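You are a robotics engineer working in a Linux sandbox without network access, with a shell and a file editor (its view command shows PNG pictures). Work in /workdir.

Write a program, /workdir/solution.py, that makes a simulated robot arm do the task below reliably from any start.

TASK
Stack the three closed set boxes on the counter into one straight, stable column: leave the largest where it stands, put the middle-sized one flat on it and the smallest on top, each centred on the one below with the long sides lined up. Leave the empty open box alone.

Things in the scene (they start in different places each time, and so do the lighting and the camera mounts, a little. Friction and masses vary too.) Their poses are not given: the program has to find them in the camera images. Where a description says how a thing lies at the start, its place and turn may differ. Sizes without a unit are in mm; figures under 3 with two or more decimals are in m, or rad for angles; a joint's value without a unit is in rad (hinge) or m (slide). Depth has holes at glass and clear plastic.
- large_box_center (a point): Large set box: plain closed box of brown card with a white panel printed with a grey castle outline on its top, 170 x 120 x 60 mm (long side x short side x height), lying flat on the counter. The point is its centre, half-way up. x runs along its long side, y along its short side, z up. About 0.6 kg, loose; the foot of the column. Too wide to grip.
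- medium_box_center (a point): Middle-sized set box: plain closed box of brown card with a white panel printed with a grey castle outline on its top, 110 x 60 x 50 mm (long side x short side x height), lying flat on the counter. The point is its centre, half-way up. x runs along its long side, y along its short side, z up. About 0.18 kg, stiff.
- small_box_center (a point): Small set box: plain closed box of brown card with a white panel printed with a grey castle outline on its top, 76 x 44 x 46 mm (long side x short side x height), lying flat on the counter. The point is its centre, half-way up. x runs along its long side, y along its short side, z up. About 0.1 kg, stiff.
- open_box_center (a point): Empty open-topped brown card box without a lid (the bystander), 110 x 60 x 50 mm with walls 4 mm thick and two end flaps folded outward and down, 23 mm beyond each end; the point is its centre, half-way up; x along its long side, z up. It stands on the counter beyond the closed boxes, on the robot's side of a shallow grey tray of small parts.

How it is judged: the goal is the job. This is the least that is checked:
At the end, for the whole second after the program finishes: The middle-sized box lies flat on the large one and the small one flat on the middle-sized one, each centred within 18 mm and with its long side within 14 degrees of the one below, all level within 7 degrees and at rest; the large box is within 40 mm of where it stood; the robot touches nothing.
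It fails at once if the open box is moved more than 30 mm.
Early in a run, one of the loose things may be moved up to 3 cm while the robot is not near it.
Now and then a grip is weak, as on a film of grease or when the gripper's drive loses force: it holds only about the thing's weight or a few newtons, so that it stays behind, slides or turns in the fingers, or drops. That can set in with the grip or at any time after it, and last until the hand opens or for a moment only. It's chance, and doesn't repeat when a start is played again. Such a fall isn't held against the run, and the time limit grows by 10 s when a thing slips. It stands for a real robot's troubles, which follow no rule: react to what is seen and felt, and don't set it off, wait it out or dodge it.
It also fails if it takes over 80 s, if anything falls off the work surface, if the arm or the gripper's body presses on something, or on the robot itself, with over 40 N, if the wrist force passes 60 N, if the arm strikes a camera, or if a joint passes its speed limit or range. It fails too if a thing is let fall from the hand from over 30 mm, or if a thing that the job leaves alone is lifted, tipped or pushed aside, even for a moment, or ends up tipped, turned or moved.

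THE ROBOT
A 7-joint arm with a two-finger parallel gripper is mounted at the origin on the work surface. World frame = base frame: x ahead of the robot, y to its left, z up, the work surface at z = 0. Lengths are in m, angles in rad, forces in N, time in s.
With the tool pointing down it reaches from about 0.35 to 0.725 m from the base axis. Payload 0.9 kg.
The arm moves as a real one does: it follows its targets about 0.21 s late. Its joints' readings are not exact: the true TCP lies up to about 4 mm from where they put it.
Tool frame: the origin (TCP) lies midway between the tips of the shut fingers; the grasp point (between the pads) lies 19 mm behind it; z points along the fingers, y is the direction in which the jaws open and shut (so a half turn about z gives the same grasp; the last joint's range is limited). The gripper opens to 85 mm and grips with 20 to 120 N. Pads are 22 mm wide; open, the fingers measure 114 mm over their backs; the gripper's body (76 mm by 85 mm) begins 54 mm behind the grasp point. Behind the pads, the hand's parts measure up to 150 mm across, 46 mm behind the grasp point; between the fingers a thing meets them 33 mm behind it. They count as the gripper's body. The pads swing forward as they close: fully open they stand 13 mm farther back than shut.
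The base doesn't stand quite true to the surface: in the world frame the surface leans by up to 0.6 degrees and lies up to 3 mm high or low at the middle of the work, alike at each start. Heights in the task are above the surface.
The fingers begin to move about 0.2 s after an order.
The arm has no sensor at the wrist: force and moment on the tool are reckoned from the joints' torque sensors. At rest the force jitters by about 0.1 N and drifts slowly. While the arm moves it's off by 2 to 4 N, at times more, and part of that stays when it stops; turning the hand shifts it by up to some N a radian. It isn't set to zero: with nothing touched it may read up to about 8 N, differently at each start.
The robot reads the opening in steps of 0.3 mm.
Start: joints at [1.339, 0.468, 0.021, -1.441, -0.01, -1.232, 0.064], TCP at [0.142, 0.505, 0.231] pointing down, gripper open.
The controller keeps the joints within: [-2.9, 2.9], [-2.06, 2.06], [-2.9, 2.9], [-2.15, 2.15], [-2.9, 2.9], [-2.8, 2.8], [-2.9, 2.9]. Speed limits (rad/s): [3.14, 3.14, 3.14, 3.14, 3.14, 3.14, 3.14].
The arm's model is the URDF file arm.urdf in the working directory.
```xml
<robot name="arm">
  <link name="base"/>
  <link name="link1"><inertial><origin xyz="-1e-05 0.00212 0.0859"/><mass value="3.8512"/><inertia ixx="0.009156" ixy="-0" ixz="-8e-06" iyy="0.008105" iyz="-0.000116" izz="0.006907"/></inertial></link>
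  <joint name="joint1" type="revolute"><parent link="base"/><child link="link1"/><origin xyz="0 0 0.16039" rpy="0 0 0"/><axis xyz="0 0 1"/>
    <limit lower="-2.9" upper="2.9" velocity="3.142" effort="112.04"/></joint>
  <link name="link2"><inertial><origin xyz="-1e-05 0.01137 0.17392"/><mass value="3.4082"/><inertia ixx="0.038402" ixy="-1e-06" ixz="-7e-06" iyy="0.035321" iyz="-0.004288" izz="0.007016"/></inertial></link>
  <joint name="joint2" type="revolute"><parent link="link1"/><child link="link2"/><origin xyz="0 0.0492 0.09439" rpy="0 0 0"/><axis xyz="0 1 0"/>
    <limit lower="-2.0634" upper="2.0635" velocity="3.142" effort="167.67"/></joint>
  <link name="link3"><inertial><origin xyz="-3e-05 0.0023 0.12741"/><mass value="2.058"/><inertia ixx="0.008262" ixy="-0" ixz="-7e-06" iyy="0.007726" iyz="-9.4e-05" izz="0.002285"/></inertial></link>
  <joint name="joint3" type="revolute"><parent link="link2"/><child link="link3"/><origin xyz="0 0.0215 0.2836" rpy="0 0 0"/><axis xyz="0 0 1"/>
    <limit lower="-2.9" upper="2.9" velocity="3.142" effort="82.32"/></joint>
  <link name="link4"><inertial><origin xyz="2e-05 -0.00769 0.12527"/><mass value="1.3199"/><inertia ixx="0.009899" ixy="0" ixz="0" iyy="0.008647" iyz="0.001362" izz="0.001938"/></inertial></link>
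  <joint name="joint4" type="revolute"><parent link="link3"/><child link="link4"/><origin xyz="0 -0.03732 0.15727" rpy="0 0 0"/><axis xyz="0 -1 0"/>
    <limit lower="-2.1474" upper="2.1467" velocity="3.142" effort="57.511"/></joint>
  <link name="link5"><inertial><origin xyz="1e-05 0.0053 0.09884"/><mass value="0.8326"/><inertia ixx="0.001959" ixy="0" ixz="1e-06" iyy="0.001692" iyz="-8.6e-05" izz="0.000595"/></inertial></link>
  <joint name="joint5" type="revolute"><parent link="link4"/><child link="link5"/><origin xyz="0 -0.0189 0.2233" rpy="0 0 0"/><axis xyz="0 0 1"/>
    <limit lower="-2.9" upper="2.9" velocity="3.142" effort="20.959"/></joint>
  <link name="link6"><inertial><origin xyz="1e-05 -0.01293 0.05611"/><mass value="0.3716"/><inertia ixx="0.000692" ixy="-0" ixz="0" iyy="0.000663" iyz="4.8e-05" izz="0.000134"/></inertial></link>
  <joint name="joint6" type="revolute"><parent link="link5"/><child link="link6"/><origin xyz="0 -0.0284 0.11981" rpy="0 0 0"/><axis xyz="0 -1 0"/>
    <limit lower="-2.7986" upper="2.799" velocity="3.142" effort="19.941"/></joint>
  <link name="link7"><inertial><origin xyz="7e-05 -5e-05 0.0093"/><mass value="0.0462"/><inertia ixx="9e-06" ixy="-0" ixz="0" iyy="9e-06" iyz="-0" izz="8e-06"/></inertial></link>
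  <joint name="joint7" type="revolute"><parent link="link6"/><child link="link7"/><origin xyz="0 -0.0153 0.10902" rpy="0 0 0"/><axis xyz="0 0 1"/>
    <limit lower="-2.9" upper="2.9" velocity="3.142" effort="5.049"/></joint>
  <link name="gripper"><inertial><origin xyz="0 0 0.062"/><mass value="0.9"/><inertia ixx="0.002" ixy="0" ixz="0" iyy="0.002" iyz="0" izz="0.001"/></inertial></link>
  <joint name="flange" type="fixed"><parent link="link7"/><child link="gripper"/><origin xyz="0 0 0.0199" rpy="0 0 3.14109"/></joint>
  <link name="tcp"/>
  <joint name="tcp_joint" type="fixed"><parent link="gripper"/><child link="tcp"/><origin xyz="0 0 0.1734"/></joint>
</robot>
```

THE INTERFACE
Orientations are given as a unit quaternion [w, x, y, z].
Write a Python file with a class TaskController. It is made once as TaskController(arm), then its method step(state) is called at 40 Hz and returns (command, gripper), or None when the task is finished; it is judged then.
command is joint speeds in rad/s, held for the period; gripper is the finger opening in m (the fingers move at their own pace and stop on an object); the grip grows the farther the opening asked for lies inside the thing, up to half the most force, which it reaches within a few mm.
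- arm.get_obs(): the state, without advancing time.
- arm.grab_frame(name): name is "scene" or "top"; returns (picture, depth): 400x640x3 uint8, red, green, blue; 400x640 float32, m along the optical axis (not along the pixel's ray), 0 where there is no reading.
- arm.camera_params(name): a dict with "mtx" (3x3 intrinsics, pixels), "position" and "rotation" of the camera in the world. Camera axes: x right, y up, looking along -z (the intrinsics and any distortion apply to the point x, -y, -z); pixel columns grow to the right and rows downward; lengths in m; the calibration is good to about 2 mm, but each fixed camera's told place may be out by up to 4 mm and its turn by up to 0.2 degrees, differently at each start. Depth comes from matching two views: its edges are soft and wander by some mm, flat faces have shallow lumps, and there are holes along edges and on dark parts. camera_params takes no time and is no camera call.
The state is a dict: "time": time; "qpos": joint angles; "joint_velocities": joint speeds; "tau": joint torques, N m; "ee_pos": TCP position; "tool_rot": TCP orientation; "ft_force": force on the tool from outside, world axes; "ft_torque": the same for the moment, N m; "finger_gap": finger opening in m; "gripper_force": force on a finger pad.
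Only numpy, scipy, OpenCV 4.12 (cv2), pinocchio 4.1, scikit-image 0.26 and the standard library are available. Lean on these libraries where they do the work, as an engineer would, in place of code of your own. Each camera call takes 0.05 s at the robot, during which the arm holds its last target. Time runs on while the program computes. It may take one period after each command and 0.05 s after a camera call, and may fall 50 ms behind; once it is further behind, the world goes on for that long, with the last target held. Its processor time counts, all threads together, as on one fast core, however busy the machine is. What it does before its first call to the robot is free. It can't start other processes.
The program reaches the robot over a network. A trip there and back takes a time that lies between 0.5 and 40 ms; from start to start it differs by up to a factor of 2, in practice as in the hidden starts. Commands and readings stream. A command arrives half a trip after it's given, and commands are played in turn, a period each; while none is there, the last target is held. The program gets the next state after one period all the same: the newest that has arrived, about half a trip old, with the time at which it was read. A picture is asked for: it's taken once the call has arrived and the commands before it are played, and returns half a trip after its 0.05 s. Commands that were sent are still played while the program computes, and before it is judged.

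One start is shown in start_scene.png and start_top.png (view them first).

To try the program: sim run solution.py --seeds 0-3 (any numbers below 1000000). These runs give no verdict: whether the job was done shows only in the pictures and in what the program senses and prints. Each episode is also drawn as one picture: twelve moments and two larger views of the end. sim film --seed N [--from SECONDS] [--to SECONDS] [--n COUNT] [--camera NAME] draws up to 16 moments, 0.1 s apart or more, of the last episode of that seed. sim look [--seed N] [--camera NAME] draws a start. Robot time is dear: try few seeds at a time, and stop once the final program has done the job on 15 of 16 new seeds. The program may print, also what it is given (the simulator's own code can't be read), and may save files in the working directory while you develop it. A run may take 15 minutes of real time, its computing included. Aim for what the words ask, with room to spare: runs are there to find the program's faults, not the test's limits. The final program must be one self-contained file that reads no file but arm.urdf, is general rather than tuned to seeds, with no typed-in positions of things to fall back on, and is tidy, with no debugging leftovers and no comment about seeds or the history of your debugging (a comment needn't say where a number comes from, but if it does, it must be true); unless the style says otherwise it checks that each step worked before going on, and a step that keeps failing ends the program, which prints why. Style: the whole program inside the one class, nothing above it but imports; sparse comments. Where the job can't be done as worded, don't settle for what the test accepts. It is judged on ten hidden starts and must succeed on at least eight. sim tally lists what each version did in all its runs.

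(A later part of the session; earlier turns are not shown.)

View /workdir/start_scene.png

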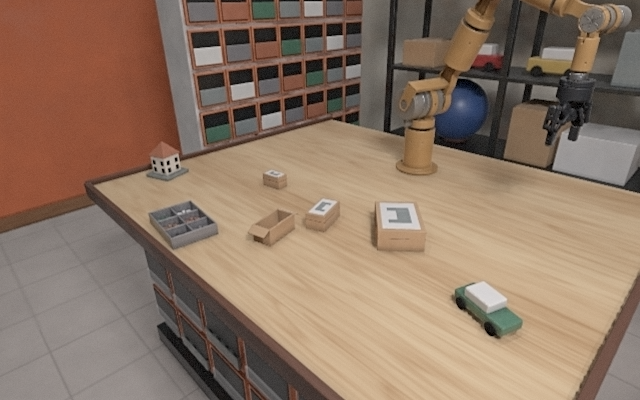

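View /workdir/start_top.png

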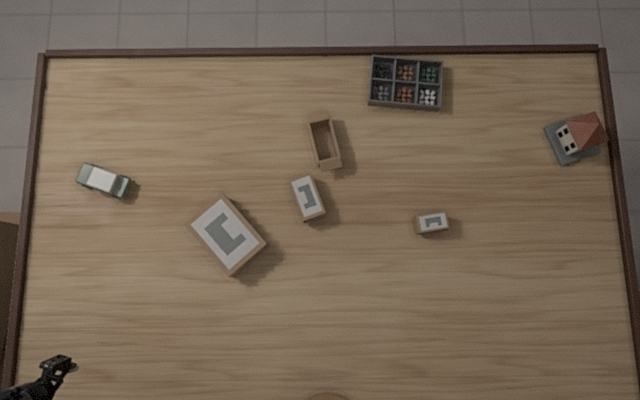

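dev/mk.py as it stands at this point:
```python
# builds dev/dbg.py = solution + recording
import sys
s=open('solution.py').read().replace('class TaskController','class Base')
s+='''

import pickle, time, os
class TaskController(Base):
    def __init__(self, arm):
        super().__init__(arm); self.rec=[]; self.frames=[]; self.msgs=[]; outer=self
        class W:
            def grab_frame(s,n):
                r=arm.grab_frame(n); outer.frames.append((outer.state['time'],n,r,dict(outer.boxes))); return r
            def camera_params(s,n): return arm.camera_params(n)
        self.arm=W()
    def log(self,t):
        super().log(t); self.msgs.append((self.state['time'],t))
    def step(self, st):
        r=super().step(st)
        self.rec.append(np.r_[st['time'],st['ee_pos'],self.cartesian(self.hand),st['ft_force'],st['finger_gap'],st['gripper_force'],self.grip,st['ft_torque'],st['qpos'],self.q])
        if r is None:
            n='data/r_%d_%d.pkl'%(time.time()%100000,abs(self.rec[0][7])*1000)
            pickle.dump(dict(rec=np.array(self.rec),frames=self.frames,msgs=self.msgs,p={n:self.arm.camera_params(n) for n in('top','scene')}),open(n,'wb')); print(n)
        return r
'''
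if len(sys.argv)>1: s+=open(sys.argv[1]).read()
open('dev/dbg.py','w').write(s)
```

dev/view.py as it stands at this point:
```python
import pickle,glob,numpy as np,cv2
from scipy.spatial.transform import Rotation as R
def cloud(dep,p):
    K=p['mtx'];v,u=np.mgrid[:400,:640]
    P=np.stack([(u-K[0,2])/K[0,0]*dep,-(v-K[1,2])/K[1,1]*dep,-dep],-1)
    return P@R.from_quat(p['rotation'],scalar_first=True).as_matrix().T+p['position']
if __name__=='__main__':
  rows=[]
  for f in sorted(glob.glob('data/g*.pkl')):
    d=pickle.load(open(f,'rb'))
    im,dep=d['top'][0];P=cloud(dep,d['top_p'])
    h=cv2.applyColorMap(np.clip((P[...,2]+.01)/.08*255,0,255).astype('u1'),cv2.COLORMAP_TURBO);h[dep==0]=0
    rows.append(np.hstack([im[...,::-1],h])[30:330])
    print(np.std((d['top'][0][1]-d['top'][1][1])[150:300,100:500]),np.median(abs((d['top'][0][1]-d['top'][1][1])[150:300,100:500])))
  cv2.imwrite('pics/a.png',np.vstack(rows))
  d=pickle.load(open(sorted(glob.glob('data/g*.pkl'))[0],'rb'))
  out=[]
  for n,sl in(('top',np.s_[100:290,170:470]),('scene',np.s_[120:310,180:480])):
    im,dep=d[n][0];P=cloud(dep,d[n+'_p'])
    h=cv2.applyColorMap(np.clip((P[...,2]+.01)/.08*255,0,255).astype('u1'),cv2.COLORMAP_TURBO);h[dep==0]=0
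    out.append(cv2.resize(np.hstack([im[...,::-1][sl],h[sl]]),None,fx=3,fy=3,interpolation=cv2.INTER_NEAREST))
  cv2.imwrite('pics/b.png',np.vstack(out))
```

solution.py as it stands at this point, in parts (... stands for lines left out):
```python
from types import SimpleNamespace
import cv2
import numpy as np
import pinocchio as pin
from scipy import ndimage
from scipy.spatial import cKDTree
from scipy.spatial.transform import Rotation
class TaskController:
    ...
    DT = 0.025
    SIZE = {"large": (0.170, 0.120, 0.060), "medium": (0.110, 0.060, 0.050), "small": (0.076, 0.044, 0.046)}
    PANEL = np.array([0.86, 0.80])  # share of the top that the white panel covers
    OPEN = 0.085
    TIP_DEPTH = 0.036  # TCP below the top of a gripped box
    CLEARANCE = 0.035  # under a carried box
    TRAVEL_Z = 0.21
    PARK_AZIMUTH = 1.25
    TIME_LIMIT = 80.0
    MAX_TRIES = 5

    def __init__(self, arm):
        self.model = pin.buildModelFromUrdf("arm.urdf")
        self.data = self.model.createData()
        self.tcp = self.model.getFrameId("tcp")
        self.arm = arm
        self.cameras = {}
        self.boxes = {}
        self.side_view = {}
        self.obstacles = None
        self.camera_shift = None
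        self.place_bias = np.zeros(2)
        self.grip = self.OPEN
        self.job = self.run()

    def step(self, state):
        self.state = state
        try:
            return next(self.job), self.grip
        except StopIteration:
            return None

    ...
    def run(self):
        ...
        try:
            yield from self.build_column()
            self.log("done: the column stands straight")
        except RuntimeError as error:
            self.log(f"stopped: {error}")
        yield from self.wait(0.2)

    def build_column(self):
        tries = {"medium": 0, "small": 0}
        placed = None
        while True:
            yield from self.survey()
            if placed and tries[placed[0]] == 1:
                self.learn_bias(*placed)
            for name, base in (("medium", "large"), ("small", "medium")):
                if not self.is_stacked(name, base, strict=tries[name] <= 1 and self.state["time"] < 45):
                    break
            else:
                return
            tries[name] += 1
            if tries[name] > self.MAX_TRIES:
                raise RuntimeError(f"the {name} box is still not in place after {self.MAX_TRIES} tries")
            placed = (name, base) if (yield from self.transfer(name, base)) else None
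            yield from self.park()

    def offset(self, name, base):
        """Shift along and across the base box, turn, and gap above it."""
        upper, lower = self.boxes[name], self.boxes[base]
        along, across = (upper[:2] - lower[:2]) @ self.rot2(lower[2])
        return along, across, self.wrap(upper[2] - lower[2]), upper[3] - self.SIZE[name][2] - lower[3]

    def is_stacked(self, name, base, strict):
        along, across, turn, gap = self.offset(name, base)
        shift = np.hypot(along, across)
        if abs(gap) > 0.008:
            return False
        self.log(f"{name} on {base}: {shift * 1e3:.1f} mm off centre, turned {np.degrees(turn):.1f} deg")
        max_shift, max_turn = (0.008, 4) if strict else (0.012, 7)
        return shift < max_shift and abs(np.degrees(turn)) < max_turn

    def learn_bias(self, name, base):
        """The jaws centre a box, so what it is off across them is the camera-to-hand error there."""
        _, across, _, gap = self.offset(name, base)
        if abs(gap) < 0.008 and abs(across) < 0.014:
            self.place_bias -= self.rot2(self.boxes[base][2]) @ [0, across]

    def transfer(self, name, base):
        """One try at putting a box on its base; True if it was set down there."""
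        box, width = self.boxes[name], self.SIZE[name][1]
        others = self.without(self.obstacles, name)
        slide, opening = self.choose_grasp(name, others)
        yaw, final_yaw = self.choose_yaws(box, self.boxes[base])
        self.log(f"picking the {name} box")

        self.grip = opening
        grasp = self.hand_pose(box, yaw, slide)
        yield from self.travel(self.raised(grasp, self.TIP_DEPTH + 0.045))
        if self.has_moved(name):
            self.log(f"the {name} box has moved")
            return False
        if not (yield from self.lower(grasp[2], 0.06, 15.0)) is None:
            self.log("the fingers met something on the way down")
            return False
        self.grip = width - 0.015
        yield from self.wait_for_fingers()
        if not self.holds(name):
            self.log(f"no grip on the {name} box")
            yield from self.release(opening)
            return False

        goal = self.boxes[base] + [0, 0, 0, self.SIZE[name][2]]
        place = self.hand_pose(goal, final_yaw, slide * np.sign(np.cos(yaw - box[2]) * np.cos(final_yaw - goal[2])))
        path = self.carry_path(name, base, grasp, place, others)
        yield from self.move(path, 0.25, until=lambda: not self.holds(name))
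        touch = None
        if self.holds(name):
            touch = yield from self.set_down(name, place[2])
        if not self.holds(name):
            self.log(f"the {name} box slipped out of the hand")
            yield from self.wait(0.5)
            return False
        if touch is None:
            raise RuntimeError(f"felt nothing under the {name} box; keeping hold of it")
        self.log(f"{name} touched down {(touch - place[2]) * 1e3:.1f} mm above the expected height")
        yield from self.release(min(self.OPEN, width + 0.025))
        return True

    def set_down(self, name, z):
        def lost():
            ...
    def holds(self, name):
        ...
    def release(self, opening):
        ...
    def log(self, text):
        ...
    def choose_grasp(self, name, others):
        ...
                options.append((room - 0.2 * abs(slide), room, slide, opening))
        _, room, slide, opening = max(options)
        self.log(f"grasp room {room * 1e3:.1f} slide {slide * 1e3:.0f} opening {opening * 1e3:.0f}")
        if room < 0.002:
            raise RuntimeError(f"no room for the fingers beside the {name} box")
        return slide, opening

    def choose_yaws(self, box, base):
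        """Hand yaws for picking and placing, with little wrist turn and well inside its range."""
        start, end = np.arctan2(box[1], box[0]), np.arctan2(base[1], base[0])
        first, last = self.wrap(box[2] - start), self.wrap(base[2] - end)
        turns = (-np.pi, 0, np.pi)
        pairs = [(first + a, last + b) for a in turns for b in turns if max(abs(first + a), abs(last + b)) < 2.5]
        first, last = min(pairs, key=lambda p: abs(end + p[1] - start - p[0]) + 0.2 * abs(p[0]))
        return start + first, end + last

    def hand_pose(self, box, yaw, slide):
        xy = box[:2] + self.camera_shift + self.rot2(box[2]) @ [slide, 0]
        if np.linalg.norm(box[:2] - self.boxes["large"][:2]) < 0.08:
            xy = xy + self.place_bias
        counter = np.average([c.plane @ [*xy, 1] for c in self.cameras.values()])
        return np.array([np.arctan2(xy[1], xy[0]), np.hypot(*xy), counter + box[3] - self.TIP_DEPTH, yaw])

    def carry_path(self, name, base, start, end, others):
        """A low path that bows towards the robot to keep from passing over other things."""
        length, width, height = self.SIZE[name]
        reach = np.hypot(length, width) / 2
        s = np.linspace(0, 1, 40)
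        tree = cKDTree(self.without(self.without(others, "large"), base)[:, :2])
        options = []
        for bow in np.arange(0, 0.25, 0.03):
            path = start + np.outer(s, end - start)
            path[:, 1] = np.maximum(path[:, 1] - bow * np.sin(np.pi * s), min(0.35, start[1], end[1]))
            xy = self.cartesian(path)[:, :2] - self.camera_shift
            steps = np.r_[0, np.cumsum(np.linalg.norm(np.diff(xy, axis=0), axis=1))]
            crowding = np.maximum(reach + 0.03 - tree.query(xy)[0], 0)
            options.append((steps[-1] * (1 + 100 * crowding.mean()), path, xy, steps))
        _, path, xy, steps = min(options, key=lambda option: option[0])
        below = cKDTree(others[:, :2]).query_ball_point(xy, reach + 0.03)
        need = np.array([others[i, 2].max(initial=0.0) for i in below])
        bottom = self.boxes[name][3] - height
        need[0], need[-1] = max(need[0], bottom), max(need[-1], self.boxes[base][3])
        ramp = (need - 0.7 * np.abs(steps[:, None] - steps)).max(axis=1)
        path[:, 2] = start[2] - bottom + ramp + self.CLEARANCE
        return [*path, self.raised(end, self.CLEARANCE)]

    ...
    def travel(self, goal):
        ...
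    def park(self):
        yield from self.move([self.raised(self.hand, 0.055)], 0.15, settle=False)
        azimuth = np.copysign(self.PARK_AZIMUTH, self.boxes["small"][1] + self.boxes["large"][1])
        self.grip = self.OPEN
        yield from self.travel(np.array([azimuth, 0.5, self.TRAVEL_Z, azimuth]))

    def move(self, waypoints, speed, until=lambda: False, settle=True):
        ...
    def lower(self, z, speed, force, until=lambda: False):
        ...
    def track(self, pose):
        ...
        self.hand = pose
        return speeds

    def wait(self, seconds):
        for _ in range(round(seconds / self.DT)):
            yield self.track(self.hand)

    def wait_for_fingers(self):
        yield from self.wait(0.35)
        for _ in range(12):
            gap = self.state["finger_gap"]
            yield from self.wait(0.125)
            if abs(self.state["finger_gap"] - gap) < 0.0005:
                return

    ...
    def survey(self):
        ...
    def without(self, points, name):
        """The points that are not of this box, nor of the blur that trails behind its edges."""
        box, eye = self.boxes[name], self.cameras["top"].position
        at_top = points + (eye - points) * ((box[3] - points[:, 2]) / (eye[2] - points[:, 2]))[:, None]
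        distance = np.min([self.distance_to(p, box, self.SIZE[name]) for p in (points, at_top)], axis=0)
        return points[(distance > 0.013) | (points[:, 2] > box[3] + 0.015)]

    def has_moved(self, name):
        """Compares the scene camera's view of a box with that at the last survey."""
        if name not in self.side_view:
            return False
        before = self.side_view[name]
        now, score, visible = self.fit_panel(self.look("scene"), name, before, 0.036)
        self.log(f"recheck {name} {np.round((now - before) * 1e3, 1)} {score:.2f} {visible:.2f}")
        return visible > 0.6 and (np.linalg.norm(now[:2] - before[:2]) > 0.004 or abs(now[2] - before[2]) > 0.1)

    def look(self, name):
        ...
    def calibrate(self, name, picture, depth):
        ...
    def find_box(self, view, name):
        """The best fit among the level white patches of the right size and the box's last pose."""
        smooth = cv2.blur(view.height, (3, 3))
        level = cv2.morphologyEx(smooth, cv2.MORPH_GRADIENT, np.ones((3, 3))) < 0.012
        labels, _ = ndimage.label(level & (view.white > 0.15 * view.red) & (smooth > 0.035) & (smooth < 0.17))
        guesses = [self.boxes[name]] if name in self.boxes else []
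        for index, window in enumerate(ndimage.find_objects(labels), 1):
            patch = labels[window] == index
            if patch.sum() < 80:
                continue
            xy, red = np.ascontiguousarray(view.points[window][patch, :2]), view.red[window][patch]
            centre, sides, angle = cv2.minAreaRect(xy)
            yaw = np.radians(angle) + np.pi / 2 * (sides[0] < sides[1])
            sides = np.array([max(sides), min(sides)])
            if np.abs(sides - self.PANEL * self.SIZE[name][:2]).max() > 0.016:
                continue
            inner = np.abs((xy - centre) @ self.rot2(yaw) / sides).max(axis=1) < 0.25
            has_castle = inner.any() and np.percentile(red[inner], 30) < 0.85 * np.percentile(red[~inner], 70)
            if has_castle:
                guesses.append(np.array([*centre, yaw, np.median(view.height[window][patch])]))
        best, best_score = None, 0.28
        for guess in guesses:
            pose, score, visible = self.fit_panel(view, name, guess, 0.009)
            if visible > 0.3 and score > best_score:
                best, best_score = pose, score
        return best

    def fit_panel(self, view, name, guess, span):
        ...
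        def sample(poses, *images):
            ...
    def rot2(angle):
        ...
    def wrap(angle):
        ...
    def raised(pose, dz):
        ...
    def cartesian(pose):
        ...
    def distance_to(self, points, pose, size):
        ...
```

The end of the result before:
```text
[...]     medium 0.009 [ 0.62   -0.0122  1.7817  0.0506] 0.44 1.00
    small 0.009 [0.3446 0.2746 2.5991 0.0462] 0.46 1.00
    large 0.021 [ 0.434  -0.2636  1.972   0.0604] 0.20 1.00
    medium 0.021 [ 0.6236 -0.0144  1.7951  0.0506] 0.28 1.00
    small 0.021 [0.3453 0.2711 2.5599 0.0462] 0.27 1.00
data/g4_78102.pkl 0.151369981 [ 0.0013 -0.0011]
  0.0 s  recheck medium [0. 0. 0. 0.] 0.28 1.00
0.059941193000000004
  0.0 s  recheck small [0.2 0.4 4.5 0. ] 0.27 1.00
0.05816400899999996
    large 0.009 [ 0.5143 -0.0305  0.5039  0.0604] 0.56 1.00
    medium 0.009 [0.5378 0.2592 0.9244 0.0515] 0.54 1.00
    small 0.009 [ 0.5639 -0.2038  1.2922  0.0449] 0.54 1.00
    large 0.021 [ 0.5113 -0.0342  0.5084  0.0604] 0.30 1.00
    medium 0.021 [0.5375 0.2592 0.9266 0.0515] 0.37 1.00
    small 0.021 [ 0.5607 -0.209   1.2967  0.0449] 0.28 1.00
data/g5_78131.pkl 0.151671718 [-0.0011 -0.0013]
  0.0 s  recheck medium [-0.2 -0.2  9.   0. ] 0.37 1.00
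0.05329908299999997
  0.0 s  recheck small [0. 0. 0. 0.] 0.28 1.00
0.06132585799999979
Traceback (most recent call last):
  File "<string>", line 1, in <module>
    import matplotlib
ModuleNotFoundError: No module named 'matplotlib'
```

```bash
cd /workdir; sim run dev/dbg.py --seeds 0-1; ls pics data
```

```text
seed 0: ran (31.77 s, 0.15 s of it while the program computed)
  peaks (forces smoothed over 0.04 s; joint_speed as a share of its limit): {'wrist_N': 16.46, 'joint_speed': 0.45}
  printed:
      0.0 s  grasp room 12.5 slide 0 opening 85
      0.0 s  picking the medium box
      2.2 s  recheck medium [0.2 0.  0.  0. ] 0.39 1.00
     12.2 s  medium touched down -3.2 mm above the expected height
     15.4 s  medium on large: 4.1 mm off centre, turned -0.2 deg
     15.4 s  grasp room 20.5 slide 0 opening 85
     15.4 s  picking the small box
     18.0 s  recheck small [  0.3   0.2 -11.2   0. ] 0.26 1.00
     26.2 s  small touched down 0.8 mm above the expected height
     30.1 s  medium on large: 6.3 mm off centre, turned -0.2 deg
     30.1 s  small on medium: 2.9 mm off centre, turned -0.6 deg
     30.1 s  done: the column stands straight
    data/r_14775_2328.pkl
seed 1: ran (45.73 s, 0.12 s of it while the program computed)
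  peaks (forces smoothed over 0.04 s; joint_speed as a share of its limit): {'wrist_N': 17.44, 'joint_speed': 0.6}
  printed:
      0.0 s  grasp room 12.5 slide 0 opening 85
      0.0 s  picking the medium box
      3.9 s  recheck medium [ 0.5  1.  -4.5  0. ] 0.24 1.00
     14.1 s  medium touched down -0.6 mm above the expected height
     17.3 s  medium on large: 9.1 mm off centre, turned -0.5 deg
     17.3 s  grasp room 12.5 slide 0 opening 85
     17.3 s  picking the medium box
     19.5 s  recheck medium [0. 0. 0. 0.] 0.40 1.00
     25.9 s  medium touched down 6.8 mm above the expected height
     29.5 s  medium on large: 1.7 mm off centre, turned 0.4 deg
     29.5 s  grasp room 20.5 slide 0 opening 85
     29.5 s  picking the small box
     32.1 s  recheck small [-0.4  0.4  0.   0. ] 0.31 1.00
     40.6 s  small touched down 0.7 mm above the expected height
     44.1 s  medium on large: 1.0 mm off centre, turned -0.5 deg
     44.1 s  small on medium: 4.4 mm off centre, turned 1.8 deg
     44.1 s  done: the column stands straight
    data/r_14784_293.pkl
seed 0 drawn, picture: /workdir/pics/film_8_0.png
seed 1 drawn, picture: /workdir/pics/film_8_1.png
2 run
data:
g0_71975.pkl
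g1_71980.pkl
g2_71997.pkl
g3_72012.pkl
g4_78102.pkl
g5_78131.pkl
r_14775_2328.pkl
r_14784_293.pkl

pics:
a.png
b.png
film_8_0.png
film_8_1.png
```

View /workdir/pics/film_8_1.png

```bash
cd /workdir; cat > dev/plot.py <<'E'
import sys,pickle,numpy as np,cv2
d=pickle.load(open(sys.argv[1],'rb'));r=d['rec']
if len(sys.argv)>2:r=r[(r[:,0]>float(sys.argv[2]))&(r[:,0]<float(sys.argv[3]))]
t=r[:,0];W=1800;H=220;out=[]
for name,ys in(('z mm meas/cmd',r[:,[3,6]]*1e3),('err xy',np.clip((r[:,1:4]-r[:,4:7])*1e3,-6,6)),('F',r[:,7:10]),('gap/cmd/force',r[:,[10,12,11]]*[1e3,1e3,1]),('T',r[:,13:16])):
    im=np.full((H,W,3),255,'u1');lo,hi=ys.min(),ys.max()
    X=lambda t_:((t_-t[0])/(t[-1]-t[0])*(W-60)+50)
    for k in range(int(t[0])+1,int(t[-1])+1):cv2.line(im,(int(X(k)),0),(int(X(k)),H),(225,)*3);cv2.putText(im,str(k),(int(X(k)),H-3),0,.35,(0,0,0))
    for v in np.linspace(lo,hi,6):y=int(H-15-(v-lo)/(hi-lo)*(H-30));cv2.line(im,(50,y),(W,y),(225,)*3);cv2.putText(im,'%.1f'%v,(0,y),0,.4,(0,0,0))
    for y,c in zip(ys.T,((0,0,255),(0,160,0),(255,0,0))):cv2.polylines(im,[np.c_[X(t),H-15-(y-lo)/(hi-lo)*(H-30)].astype('i4')],False,c,1,cv2.LINE_AA)
    cv2.putText(im,name,(60,12),0,.5,(0,0,0));out.append(im)
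cv2.imwrite('pics/a.png',np.vstack(out))
E
python3 dev/plot.py data/r_14784_293.pkl
```

View /workdir/pics/a.png

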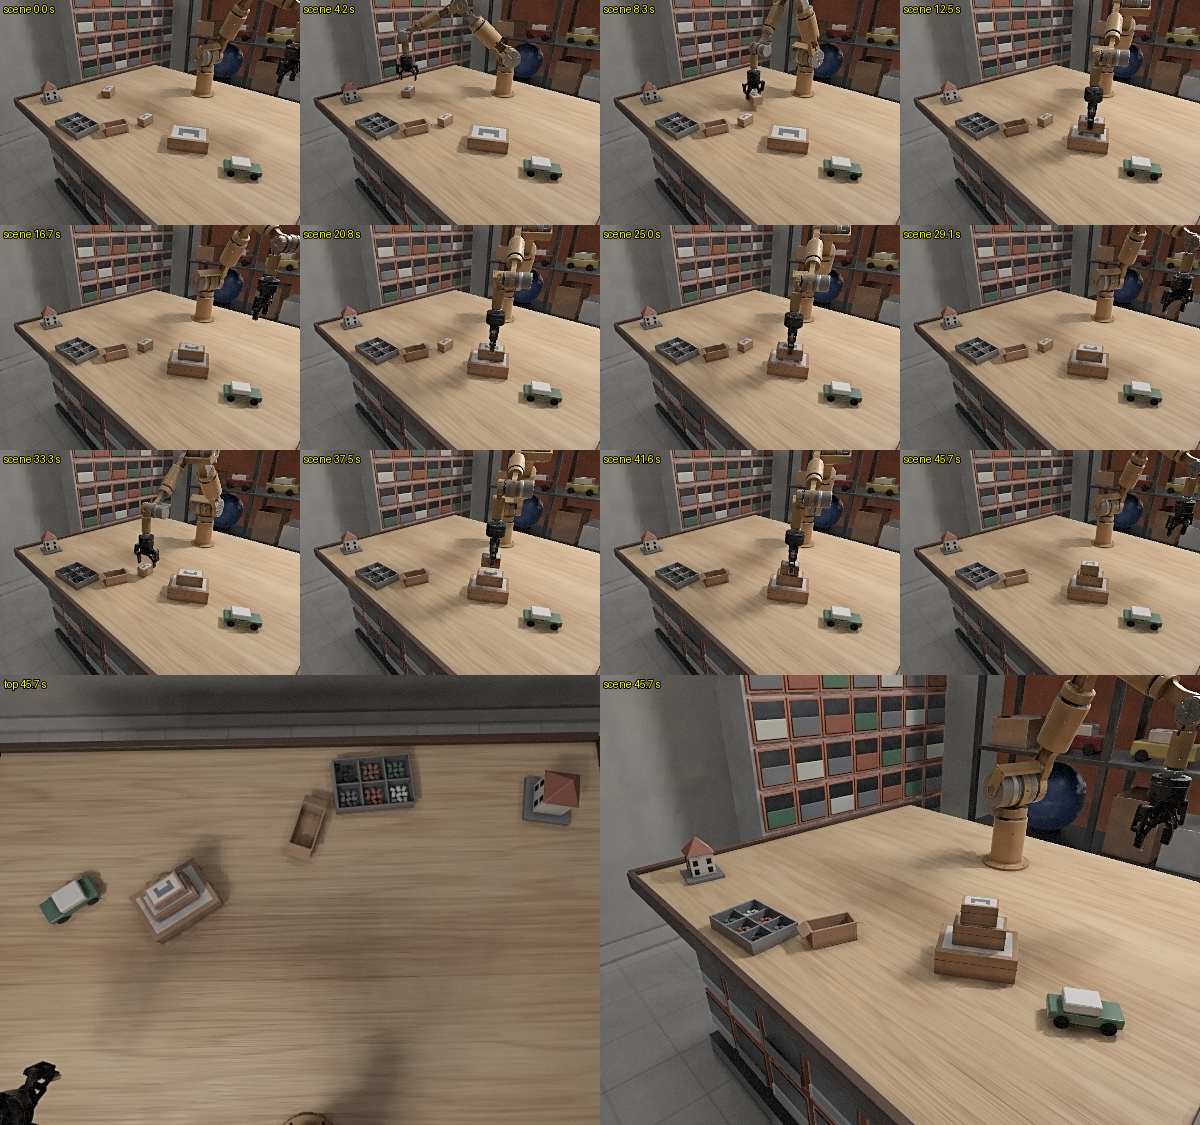

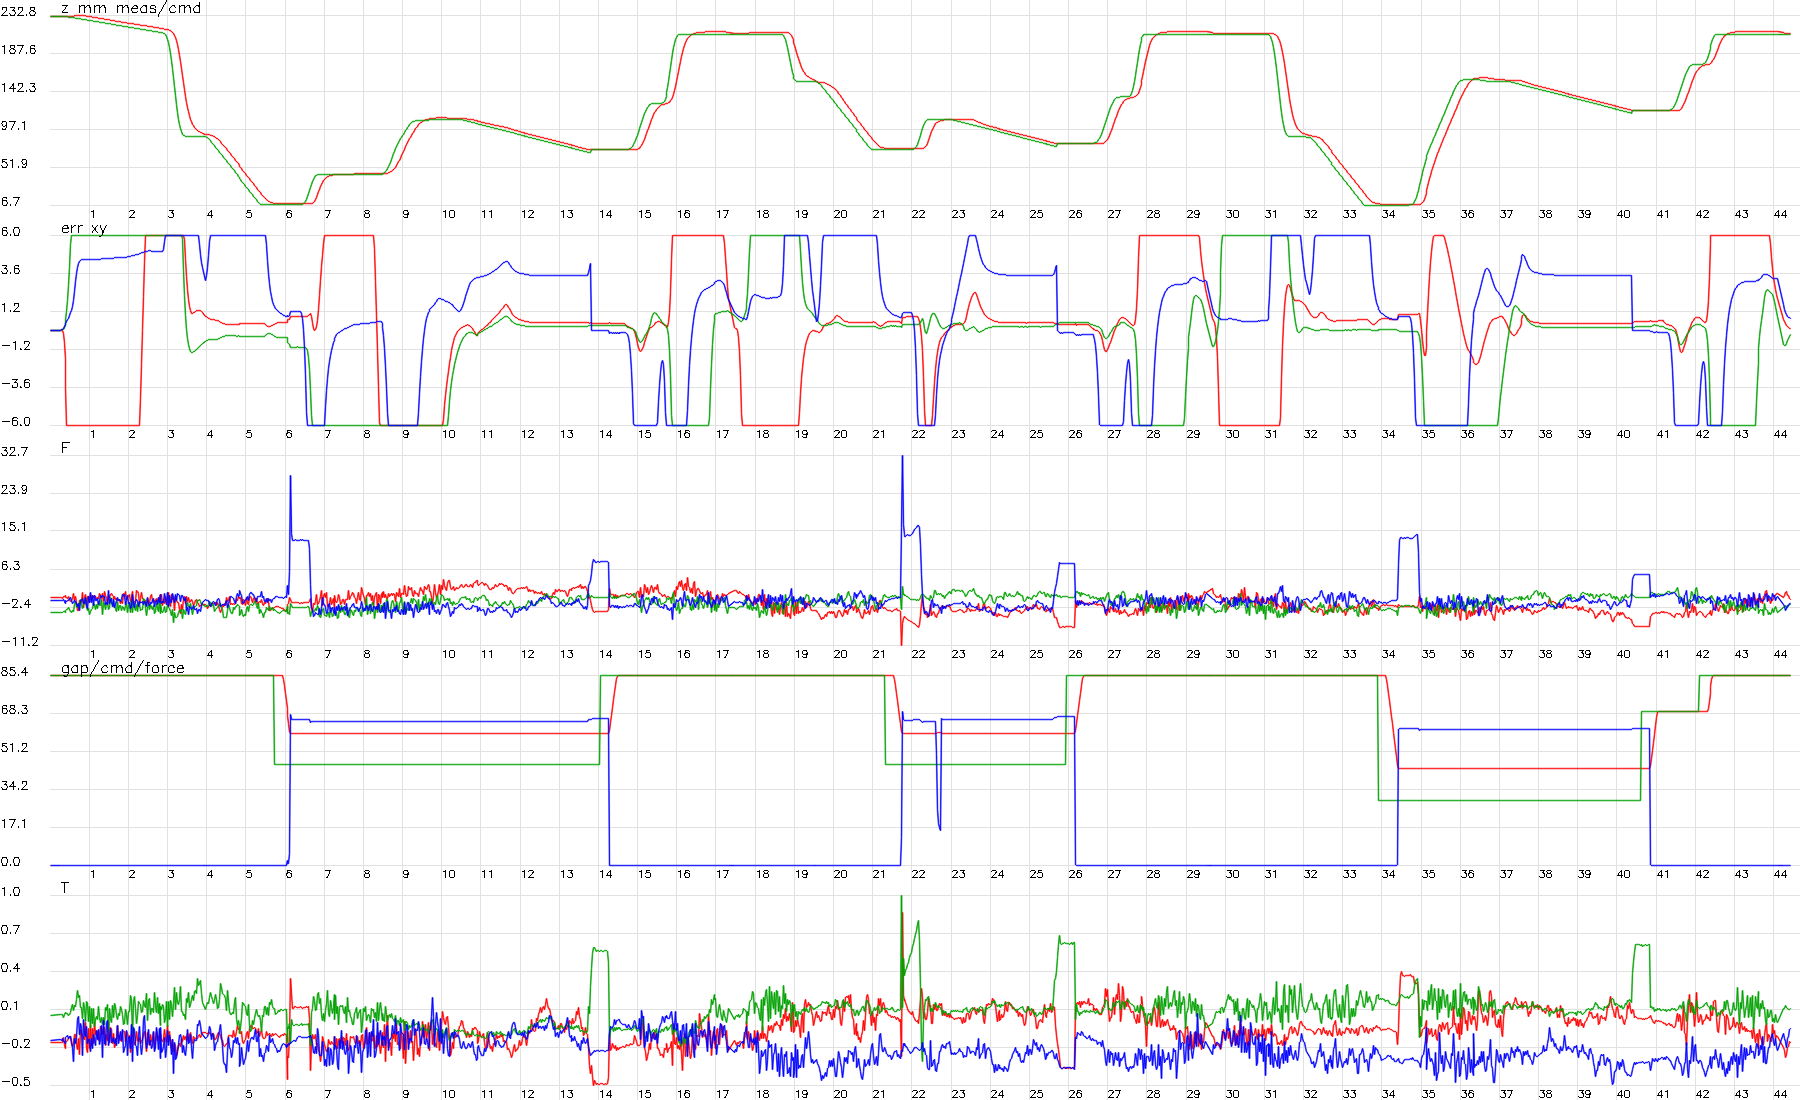

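```bash
cd /workdir; python3 - <<'E'
s=open('solution.py').read()
def between(a,b,new):
    global s
    i=s.index(a);j=s.index(b,i);s=s[:i]+new+s[j:]
s=s.replace("    TIME_LIMIT = 80.0\n    MAX_TRIES = 5\n","    FIRM_GRIP = 30.0\n    MAX_TRIES = 6\n")
between("    def build_column","    def offset",'''    def build_column(self):
        tries = {"medium": 0, "small": 0}
        placings = {"medium": 0, "small": 0}
        accepted = set()
        yield from self.survey()
        small_start = self.boxes["small"]
        while True:
            for name, base in (("medium", "large"), ("small", "medium")):
                strict = name not in accepted and placings[name] <= 1 and self.state["time"] < 52
                if not self.is_stacked(name, base, strict):
                    break
                accepted.add(name)
            else:
                return
            tries[name] += 1
            if tries[name] > self.MAX_TRIES:
                raise RuntimeError(f"the {name} box is still not in place after {self.MAX_TRIES} tries")
            if name == "medium" and self.boxes["small"][3] > self.SIZE["small"][2] + 0.02:
                self.log("clearing the small box off the column")
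                name, base = "small", None
            goal = self.boxes[base] + [0, 0, 0, self.SIZE[name][2]] if base else small_start
            placed = yield from self.transfer(name, base, goal)
            yield from self.park()
            yield from self.survey()
            if placed and base:
                placings[name] += 1
                self.learn_bias(name, base)

''')
between("    def transfer","    def log(",'''    def transfer(self, name, base, goal):
        """One try at moving a box to the goal pose; True if it was set down there."""
        box = self.boxes[name]
        others = self.without(self.obstacles, name)
        slide, opening = self.choose_grasp(name, others)
        yaw, final_yaw = self.choose_yaws(box, goal)
        grasp = self.hand_pose(box, yaw, slide)
        slide *= np.sign(np.cos(yaw - box[2]) * np.cos(final_yaw - goal[2]))
        place = self.hand_pose(goal, final_yaw, slide)
        path = self.carry_path(name, goal, grasp, place, others)
        if not (yield from self.pick(name, grasp, opening)):
            return False

        yield from self.move(path, 0.25, until=self.is_empty)
        change = None if self.is_empty() or base is None else self.displacement(self.look("scene"), base)
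        if change is not None:
            self.log(f"the {base} box has moved; following it")
            self.boxes[base] = self.boxes[base] + change
            place = self.hand_pose(goal + change, final_yaw + change[2], slide)
            yield from self.move([self.raised(place, self.CLEARANCE)], 0.1, until=self.is_empty)

        # A box that has slid or turned in the fingers touches early, and is then pressed harder to be sure.
        touch = yield from self.lower(place[2] + 0.010, 0.025, 14.0, until=self.is_empty, stop=False)
        if touch is None:
            touch = yield from self.lower(place[2] - 0.010, 0.015, 7.0, until=self.is_empty)
        if self.is_empty():
            self.log(f"the {name} box slipped out of the hand")
            yield from self.wait(0.3)
            return False
        self.log(f"setting the {name} box down {(self.state['ee_pos'][2] - place[2]) * 1e3:+.0f} mm from the expected height")
        yield from self.set_fingers(min(self.OPEN, self.SIZE[name][1] + 0.025))
        return True

    def pick(self, name, grasp, opening):
        self.log(f"picking the {name} box")
        width = self.SIZE[name][1]
        self.grip = opening
        yield from self.travel(self.raised(grasp, self.TIP_DEPTH + 0.045))
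        view = self.look("scene")
        if any(self.displacement(view, box) is not None for box in self.SIZE):
            self.log("a box has moved; looking again")
            return False
        for z, speed, stop in ((grasp[2] + self.TIP_DEPTH + 0.012, 0.08, False), (grasp[2], 0.045, True)):
            if (yield from self.lower(z, speed, 12.0, stop=stop)) is not None:
                self.log("the fingers met something on the way down")
                return False
        for _ in range(2):
            while self.grip > width - 0.006:
                self.grip -= (0.04 if self.grip < width + 0.008 else 0.12) * self.DT
                yield self.track(self.hand)
            yield from self.set_fingers(width - 0.016)
            gap, force = self.state["finger_gap"], self.state["gripper_force"]
            if abs(gap - width) < 0.007 and force > self.FIRM_GRIP:
                return True
            self.log(f"poor grip on the {name} box: {gap * 1e3:.0f} mm, {force:.0f} N")
            yield from self.set_fingers(opening)
        return False

    def is_empty(self):
        return self.state["finger_gap"] < self.grip + 0.004

''')
s=s.replace("def choose_yaws(self, box, base):","def choose_yaws(self, box, goal):").replace("np.arctan2(base[1], base[0])","np.arctan2(goal[1], goal[0])").replace("self.wrap(base[2] - end)","self.wrap(goal[2] - end)")
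s=s.replace("def carry_path(self, name, base, start","def carry_path(self, name, goal, start").replace('''self.without(self.without(others, "large"), base)[:, :2]''','''self.without(self.without(others, "large"), "medium")[:, :2]''').replace("max(need[-1], self.boxes[base][3])","max(need[-1], goal[3] - height)")
between("    def lower","    def track",'''    def lower(self, z, speed, force, until=lambda: False, stop=True):
        """Straight down to z; gives the height of a contact on the way, or None."""
        rest = np.percentile(self.forces, 30)
        tail = 0.3 if stop else self.DT
        while tail > 0 and not until():
            if min(self.forces[-1], self.forces[-2]) - rest > force:
                touch = self.state["ee_pos"][2]
                yield self.track(self.raised(self.hand, touch - self.hand[2]))
                yield from self.wait(0.1)
                return touch
            drop = min(speed * self.DT, self.hand[2] - z)
            if drop < speed * self.DT:
                tail -= self.DT
            yield self.track(self.raised(self.hand, -drop))
        return None

''')
s=s.replace("    def wait_for_fingers(self):\n","    def set_fingers(self, opening):\n        self.grip = opening\n")
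s=s.replace("        self.state = state\n","        self.state = state\n        self.forces.append(state[\"ft_force\"][2])\n")
s=s.replace("        self.grip = self.OPEN\n        self.job","        self.forces = deque(maxlen=16)\n        self.grip = self.OPEN\n        self.job")
s="from collections import deque\n"+s
between("    def has_moved","    def look(",'''    def displacement(self, view, name):
        """How a box has moved in the scene camera's view since the last survey; None if it has not."""
        if name not in self.side_view:
            return None
        before = self.side_view[name]
        now, score, visible = self.fit_panel(view, name, before, 0.036)
        change = now - before
        self.log(f"recheck {name} {np.round(change * 1e3, 1)} {score:.2f} {visible:.2f}")
        if visible > 0.6 and score > 0.15 and (np.linalg.norm(change[:2]) > 0.005 or abs(change[2]) > 0.12):
            return change
        return None

''')
s=s.replace('''            if visible > 0.3 and score > best_score:
                best, best_score = pose, score
''','''            if visible > 0.3 and score > best_score:
                # A partly covered panel fits less exactly than it did when it was free.
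                unmoved = visible < 0.9 and np.linalg.norm(pose[:2] - guess[:2]) < 0.005 and abs(pose[2] - guess[2]) < 0.07
                best, best_score = (guess if unmoved else pose), score
''')
open('solution.py','w').write(s)
E
python3 dev/mk.py; sim run dev/dbg.py --seeds 2-9
```

```text
seed 2: ran (35.68 s, 0.11 s of it while the program computed)
  peaks (forces smoothed over 0.04 s; joint_speed as a share of its limit): {'wrist_N': 20.57, 'joint_speed': 0.41}
  printed:
      0.0 s  grasp room 12.5 slide 0 opening 85
      0.0 s  picking the medium box
      2.3 s  recheck large [ -0.2  -0.3 -28.    0. ] 0.31 1.00
      2.3 s  recheck medium [-0.2 -0.5  4.5  0. ] 0.43 1.00
      2.3 s  recheck small [10.8 26.3 70.   0. ] 0.26 1.00
      2.3 s  a box has moved; looking again
      6.1 s  grasp room 12.5 slide 0 opening 85
      6.1 s  picking the medium box
      9.7 s  recheck large [0. 0. 0. 0.] 0.30 1.00
      9.7 s  recheck medium [ 0.5  0.5 20.2  0. ] 0.42 1.00
      9.7 s  recheck small [0.  0.7 0.  0. ] 0.24 1.00
     15.0 s  recheck large [ 2.3  0.2 39.2  0. ] 0.32 0.80
     17.1 s  setting the medium box down +1 mm from the expected height
     20.8 s  medium on large: 2.5 mm off centre, turned -0.3 deg
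     20.8 s  grasp room 20.5 slide 0 opening 85
     20.8 s  picking the small box
     23.1 s  recheck medium [0. 0. 0. 0.] 0.27 1.00
     23.1 s  recheck small [-0.4  0.   0.   0. ] 0.24 1.00
     28.3 s  recheck medium [ 1.1  0.7 42.   0. ] 0.27 1.00
     30.4 s  setting the small box down +1 mm from the expected height
     34.1 s  medium on large: 2.3 mm off centre, turned -0.0 deg
     34.1 s  small on medium: 1.4 mm off centre, turned -0.7 deg
     34.1 s  done: the column stands straight
    data/r_14883_194.pkl
seed 3: ran (29.42 s, 0.1 s of it while the program computed)
  peaks (forces smoothed over 0.04 s; joint_speed as a share of its limit): {'wrist_N': 20.56, 'joint_speed': 0.44}
  printed:
      0.0 s  grasp room 12.5 slide 0 opening 85
      0.0 s  picking the medium box
      3.4 s  recheck large [-0.4  0.2  9.   0. ] 0.37 1.00
      3.4 s  recheck medium [-0.2  0.  -4.5  0. ] 0.30 1.00
      3.4 s  recheck small [ 0.   0.8 17.9  0. ] 0.32 1.00
      9.7 s  recheck large [0.6 0.3 2.2 0. ] 0.40 0.75
     11.7 s  setting the medium box down +2 mm from the expected height
     15.0 s  medium on large: 3.2 mm off centre, turned 0.1 deg
     15.0 s  grasp room 20.5 slide 0 opening 85
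     15.0 s  picking the small box
     17.5 s  recheck medium [0. 0. 0. 0.] 0.34 1.00
     17.5 s  recheck small [0.  0.2 9.  0. ] 0.32 1.00
     22.6 s  recheck medium [  1.2  -0.5 -20.2   0. ] 0.35 1.00
     24.6 s  setting the small box down +2 mm from the expected height
     27.8 s  medium on large: 3.0 mm off centre, turned 0.1 deg
     27.8 s  small on medium: 0.4 mm off centre, turned -0.9 deg
     27.8 s  done: the column stands straight
    data/r_14875_1535.pkl
seed 4: ran (27.95 s, 0.12 s of it while the program computed)
  peaks (forces smoothed over 0.04 s; joint_speed as a share of its limit): {'wrist_N': 22.72, 'joint_speed': 0.38}
  printed:
      0.0 s  grasp room 12.5 slide 0 opening 85
      0.0 s  picking the medium box
      2.3 s  recheck large [-0.4 -0.2  4.5  0. ] 0.30 1.00
      2.3 s  recheck medium [-0.3 -0.8 -9.   0. ] 0.39 1.00
      2.3 s  recheck small [0. 0. 0. 0.] 0.28 1.00
      7.4 s  recheck large [-0.2  0.3  4.5  0. ] 0.33 0.78
      9.3 s  setting the medium box down +3 mm from the expected height
     13.0 s  medium on large: 3.0 mm off centre, turned 0.2 deg
     13.0 s  grasp room 20.5 slide 0 opening 85
     13.0 s  picking the small box
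     15.4 s  recheck medium [ -1.2  -1.2 -11.2   0. ] 0.30 1.00
     15.4 s  recheck small [-0.5 -1.3 44.8  0. ] 0.28 1.00
     20.6 s  recheck medium [-1.  -1.  11.2  0. ] 0.33 0.88
     22.8 s  setting the small box down -0 mm from the expected height
     26.3 s  medium on large: 3.0 mm off centre, turned 0.2 deg
     26.3 s  small on medium: 4.4 mm off centre, turned -0.4 deg
     26.3 s  done: the column stands straight
    data/r_14876_5032.pkl
seed 5: ran (36.58 s, 0.22 s of it while the program computed)
  peaks (forces smoothed over 0.04 s; joint_speed as a share of its limit): {'wrist_N': 32.19, 'joint_speed': 0.38}
  printed:
      0.0 s  grasp room 12.5 slide 0 opening 85
      0.0 s  picking the medium box
      3.0 s  recheck large [17.8  3.2 -4.5  0. ] 0.00 0.57
      3.0 s  recheck medium [ 19.3 -13.4 -21.3   0. ] 0.27 1.00
      3.0 s  a box has moved; looking again
      6.1 s  grasp room 12.5 slide 0 opening 85
      6.1 s  picking the medium box
      9.0 s  recheck large [ -6.7  -2.4 -15.7   0. ] 0.24 0.45
      9.0 s  recheck medium [ 0.   0.2 -9.   0. ] 0.28 1.00
      9.0 s  recheck small [ 2.  -0.2 14.6  0. ] 0.26 1.00
     14.1 s  recheck large [0.7 0.2 0.  0. ] 0.22 0.90
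     16.2 s  setting the medium box down +1 mm from the expected height
     20.4 s  medium on large: 4.6 mm off centre, turned 0.1 deg
     20.4 s  grasp room 20.5 slide 0 opening 85
     20.4 s  picking the small box
     22.5 s  recheck small [ 1.2 -0.5 16.8  0. ] 0.27 1.00
     30.8 s  setting the small box down +2 mm from the expected height
     35.0 s  medium on large: 4.3 mm off centre, turned 0.1 deg
     35.0 s  small on medium: 2.4 mm off centre, turned -1.0 deg
     35.0 s  done: the column stands straight
    data/r_14882_432.pkl
seed 6: ran (30.77 s, 0.12 s of it while the program computed)
  peaks (forces smoothed over 0.04 s; joint_speed as a share of its limit): {'wrist_N': 24.21, 'joint_speed': 0.36}
  printed:
      0.0 s  grasp room 12.5 slide 0 opening 85
      0.0 s  picking the medium box
      2.8 s  recheck large [ 1.6  0.4 15.7  0. ] 0.25 0.88
      2.8 s  recheck medium [ 0.9 -0.3  0.   0. ] 0.27 1.00
      2.8 s  recheck small [0. 0. 0. 0.] 0.35 1.00
      8.1 s  recheck large [ 0.2  0.7 -4.5  0. ] 0.26 0.78
     10.2 s  setting the medium box down +1 mm from the expected height
     14.6 s  medium on large: 2.6 mm off centre, turned -0.6 deg
     14.6 s  grasp room 20.5 slide 0 opening 85
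     14.6 s  picking the small box
     16.5 s  recheck medium [ 0.4  0.4 -4.5  0. ] 0.00 1.00
     16.5 s  recheck small [-0.4 -0.2  4.5  0. ] 0.36 1.00
     22.9 s  recheck medium [-1.6  0.7 -4.5  0. ] 0.23 1.00
     25.2 s  setting the small box down -1 mm from the expected height
     29.1 s  medium on large: 3.0 mm off centre, turned -0.8 deg
     29.1 s  small on medium: 0.5 mm off centre, turned -0.0 deg
     29.1 s  done: the column stands straight
    data/r_14903_224.pkl
seed 7: ran (29.02 s, 0.13 s of it while the program computed)
  peaks (forces smoothed over 0.04 s; joint_speed as a share of its limit): {'wrist_N': 33.41, 'joint_speed': 0.61}
  printed:
      0.0 s  grasp room 12.5 slide 0 opening 85
      0.0 s  picking the medium box
      2.1 s  recheck large [0. 0. 0. 0.] 0.29 1.00
      2.1 s  recheck medium [ 0.  -0.4  4.5  0. ] 0.34 1.00
      2.1 s  recheck small [-0.4 -0.4 -9.   0. ] 0.35 1.00
      8.2 s  recheck large [ 0.  -0.2  0.   0. ] 0.32 0.78
     10.3 s  setting the medium box down +0 mm from the expected height
     13.8 s  medium on large: 4.2 mm off centre, turned 0.2 deg
     13.8 s  grasp room 20.5 slide 0 opening 85
     13.8 s  picking the small box
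     16.5 s  recheck medium [0. 0. 0. 0.] 0.27 1.00
     16.5 s  recheck small [0. 0. 0. 0.] 0.35 1.00
     21.9 s  recheck medium [ 0.   0.  12.3  0. ] 0.29 1.00
     24.0 s  setting the small box down +2 mm from the expected height
     27.4 s  medium on large: 4.4 mm off centre, turned 0.2 deg
     27.4 s  small on medium: 4.2 mm off centre, turned -0.9 deg
     27.4 s  done: the column stands straight
    data/r_14902_911.pkl
seed 8: ran (34.16 s)
  peaks (forces smoothed over 0.04 s; joint_speed as a share of its limit): {'wrist_N': 27.39, 'joint_speed': 0.31}
  printed:
      0.0 s  grasp room 12.5 slide 0 opening 85
      0.0 s  picking the medium box
      2.9 s  recheck large [0. 0. 0. 0.] 0.32 1.00
      2.9 s  recheck medium [16.8  4.2 23.   0. ] 0.24 1.00
      2.9 s  a box has moved; looking again
      6.4 s  grasp room 12.5 slide 0 opening 85
      6.4 s  picking the medium box
      9.4 s  recheck large [0. 0. 0. 0.] 0.32 1.00
      9.4 s  recheck medium [-0.4  0.2  9.   0. ] 0.24 1.00
      9.4 s  recheck small [-0.7  0.3  4.5  0. ] 0.28 1.00
     14.3 s  recheck large [ 0.  -0.2 -4.5  0. ] 0.32 0.75
     16.4 s  setting the medium box down +0 mm from the expected height
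     20.0 s  medium on large: 2.6 mm off centre, turned 0.1 deg
     20.0 s  grasp room 20.5 slide 0 opening 85
     20.0 s  picking the small box
     21.9 s  recheck medium [ 0.4  0.2 -4.5  0. ] 0.29 1.00
     21.9 s  recheck small [0. 0. 0. 0.] 0.28 1.00
     27.0 s  recheck medium [  0.3   0.1 -21.3   0. ] 0.29 0.90
     29.1 s  setting the small box down +1 mm from the expected height
     32.5 s  medium on large: 2.7 mm off centre, turned 0.3 deg
     32.5 s  small on medium: 4.1 mm off centre, turned -0.6 deg
     32.5 s  done: the column stands straight
    data/r_14914_585.pkl
seed 9: ran (47.24 s, 0.07 s of it while the program computed)
  peaks (forces smoothed over 0.04 s; joint_speed as a share of its limit): {'wrist_N': 22.21, 'joint_speed': 0.31}
  printed:
      0.0 s  grasp room 12.5 slide 0 opening 85
      0.0 s  picking the medium box
      1.9 s  recheck large [-0.2 -2.6  2.2  0. ] 0.21 1.00
      1.9 s  recheck medium [-13.6  19.6  -2.2   0. ] 0.33 1.00
      1.9 s  a box has moved; looking again
      5.6 s  grasp room 12.5 slide 0 opening 85
      5.6 s  picking the medium box
      8.7 s  recheck large [ 0.5  0.1 -6.7  0. ] 0.21 1.00
      8.7 s  recheck medium [0.5 0.5 6.7 0. ] 0.33 1.00
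      8.7 s  recheck small [ 0.  -0.3  2.2  0. ] 0.33 1.00
     15.5 s  recheck large [  1.4   6.  -18.5   0. ] 0.20 0.97
     15.5 s  the large box has moved; following it
     18.4 s  setting the medium box down +2 mm from the expected height
     21.5 s  medium on large: 8.7 mm off centre, turned -0.9 deg
     21.5 s  grasp room 12.5 slide 0 opening 85
     21.5 s  picking the medium box
     23.4 s  recheck medium [0. 0. 0. 0.] 0.00 1.00
     23.4 s  recheck small [ 0.2 -0.2  9.   0. ] 0.32 1.00
     29.4 s  setting the medium box down +1 mm from the expected height
     32.5 s  medium on large: 7.1 mm off centre, turned -0.4 deg
     32.5 s  grasp room 20.5 slide 0 opening 85
     32.5 s  picking the small box
     35.1 s  recheck medium [0.2 0.  9.  0. ] 0.00 1.00
     35.1 s  recheck small [-0.3  0.5 -9.   0. ] 0.32 1.00
     40.5 s  recheck medium [-1.2 -2.9 28.   0. ] 0.00 1.00
     42.6 s  setting the small box down +2 mm from the expected height
     45.6 s  medium on large: 7.1 mm off centre, turned -0.4 deg
     45.6 s  small on medium: 0.5 mm off centre, turned 0.3 deg
     45.6 s  done: the column stands straight
    data/r_14932_1003.pkl
seed 2 drawn, picture: /workdir/pics/film_16_2.png
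seed 3 drawn, picture: /workdir/pics/film_16_3.png
seed 4 drawn, picture: /workdir/pics/film_16_4.png
seed 5 drawn, picture: /workdir/pics/film_16_5.png
seed 6 drawn, picture: /workdir/pics/film_16_6.png
seed 7 drawn, picture: /workdir/pics/film_16_7.png
seed 8 drawn, picture: /workdir/pics/film_16_8.png
seed 9 drawn, picture: /workdir/pics/film_16_9.png
8 run
```

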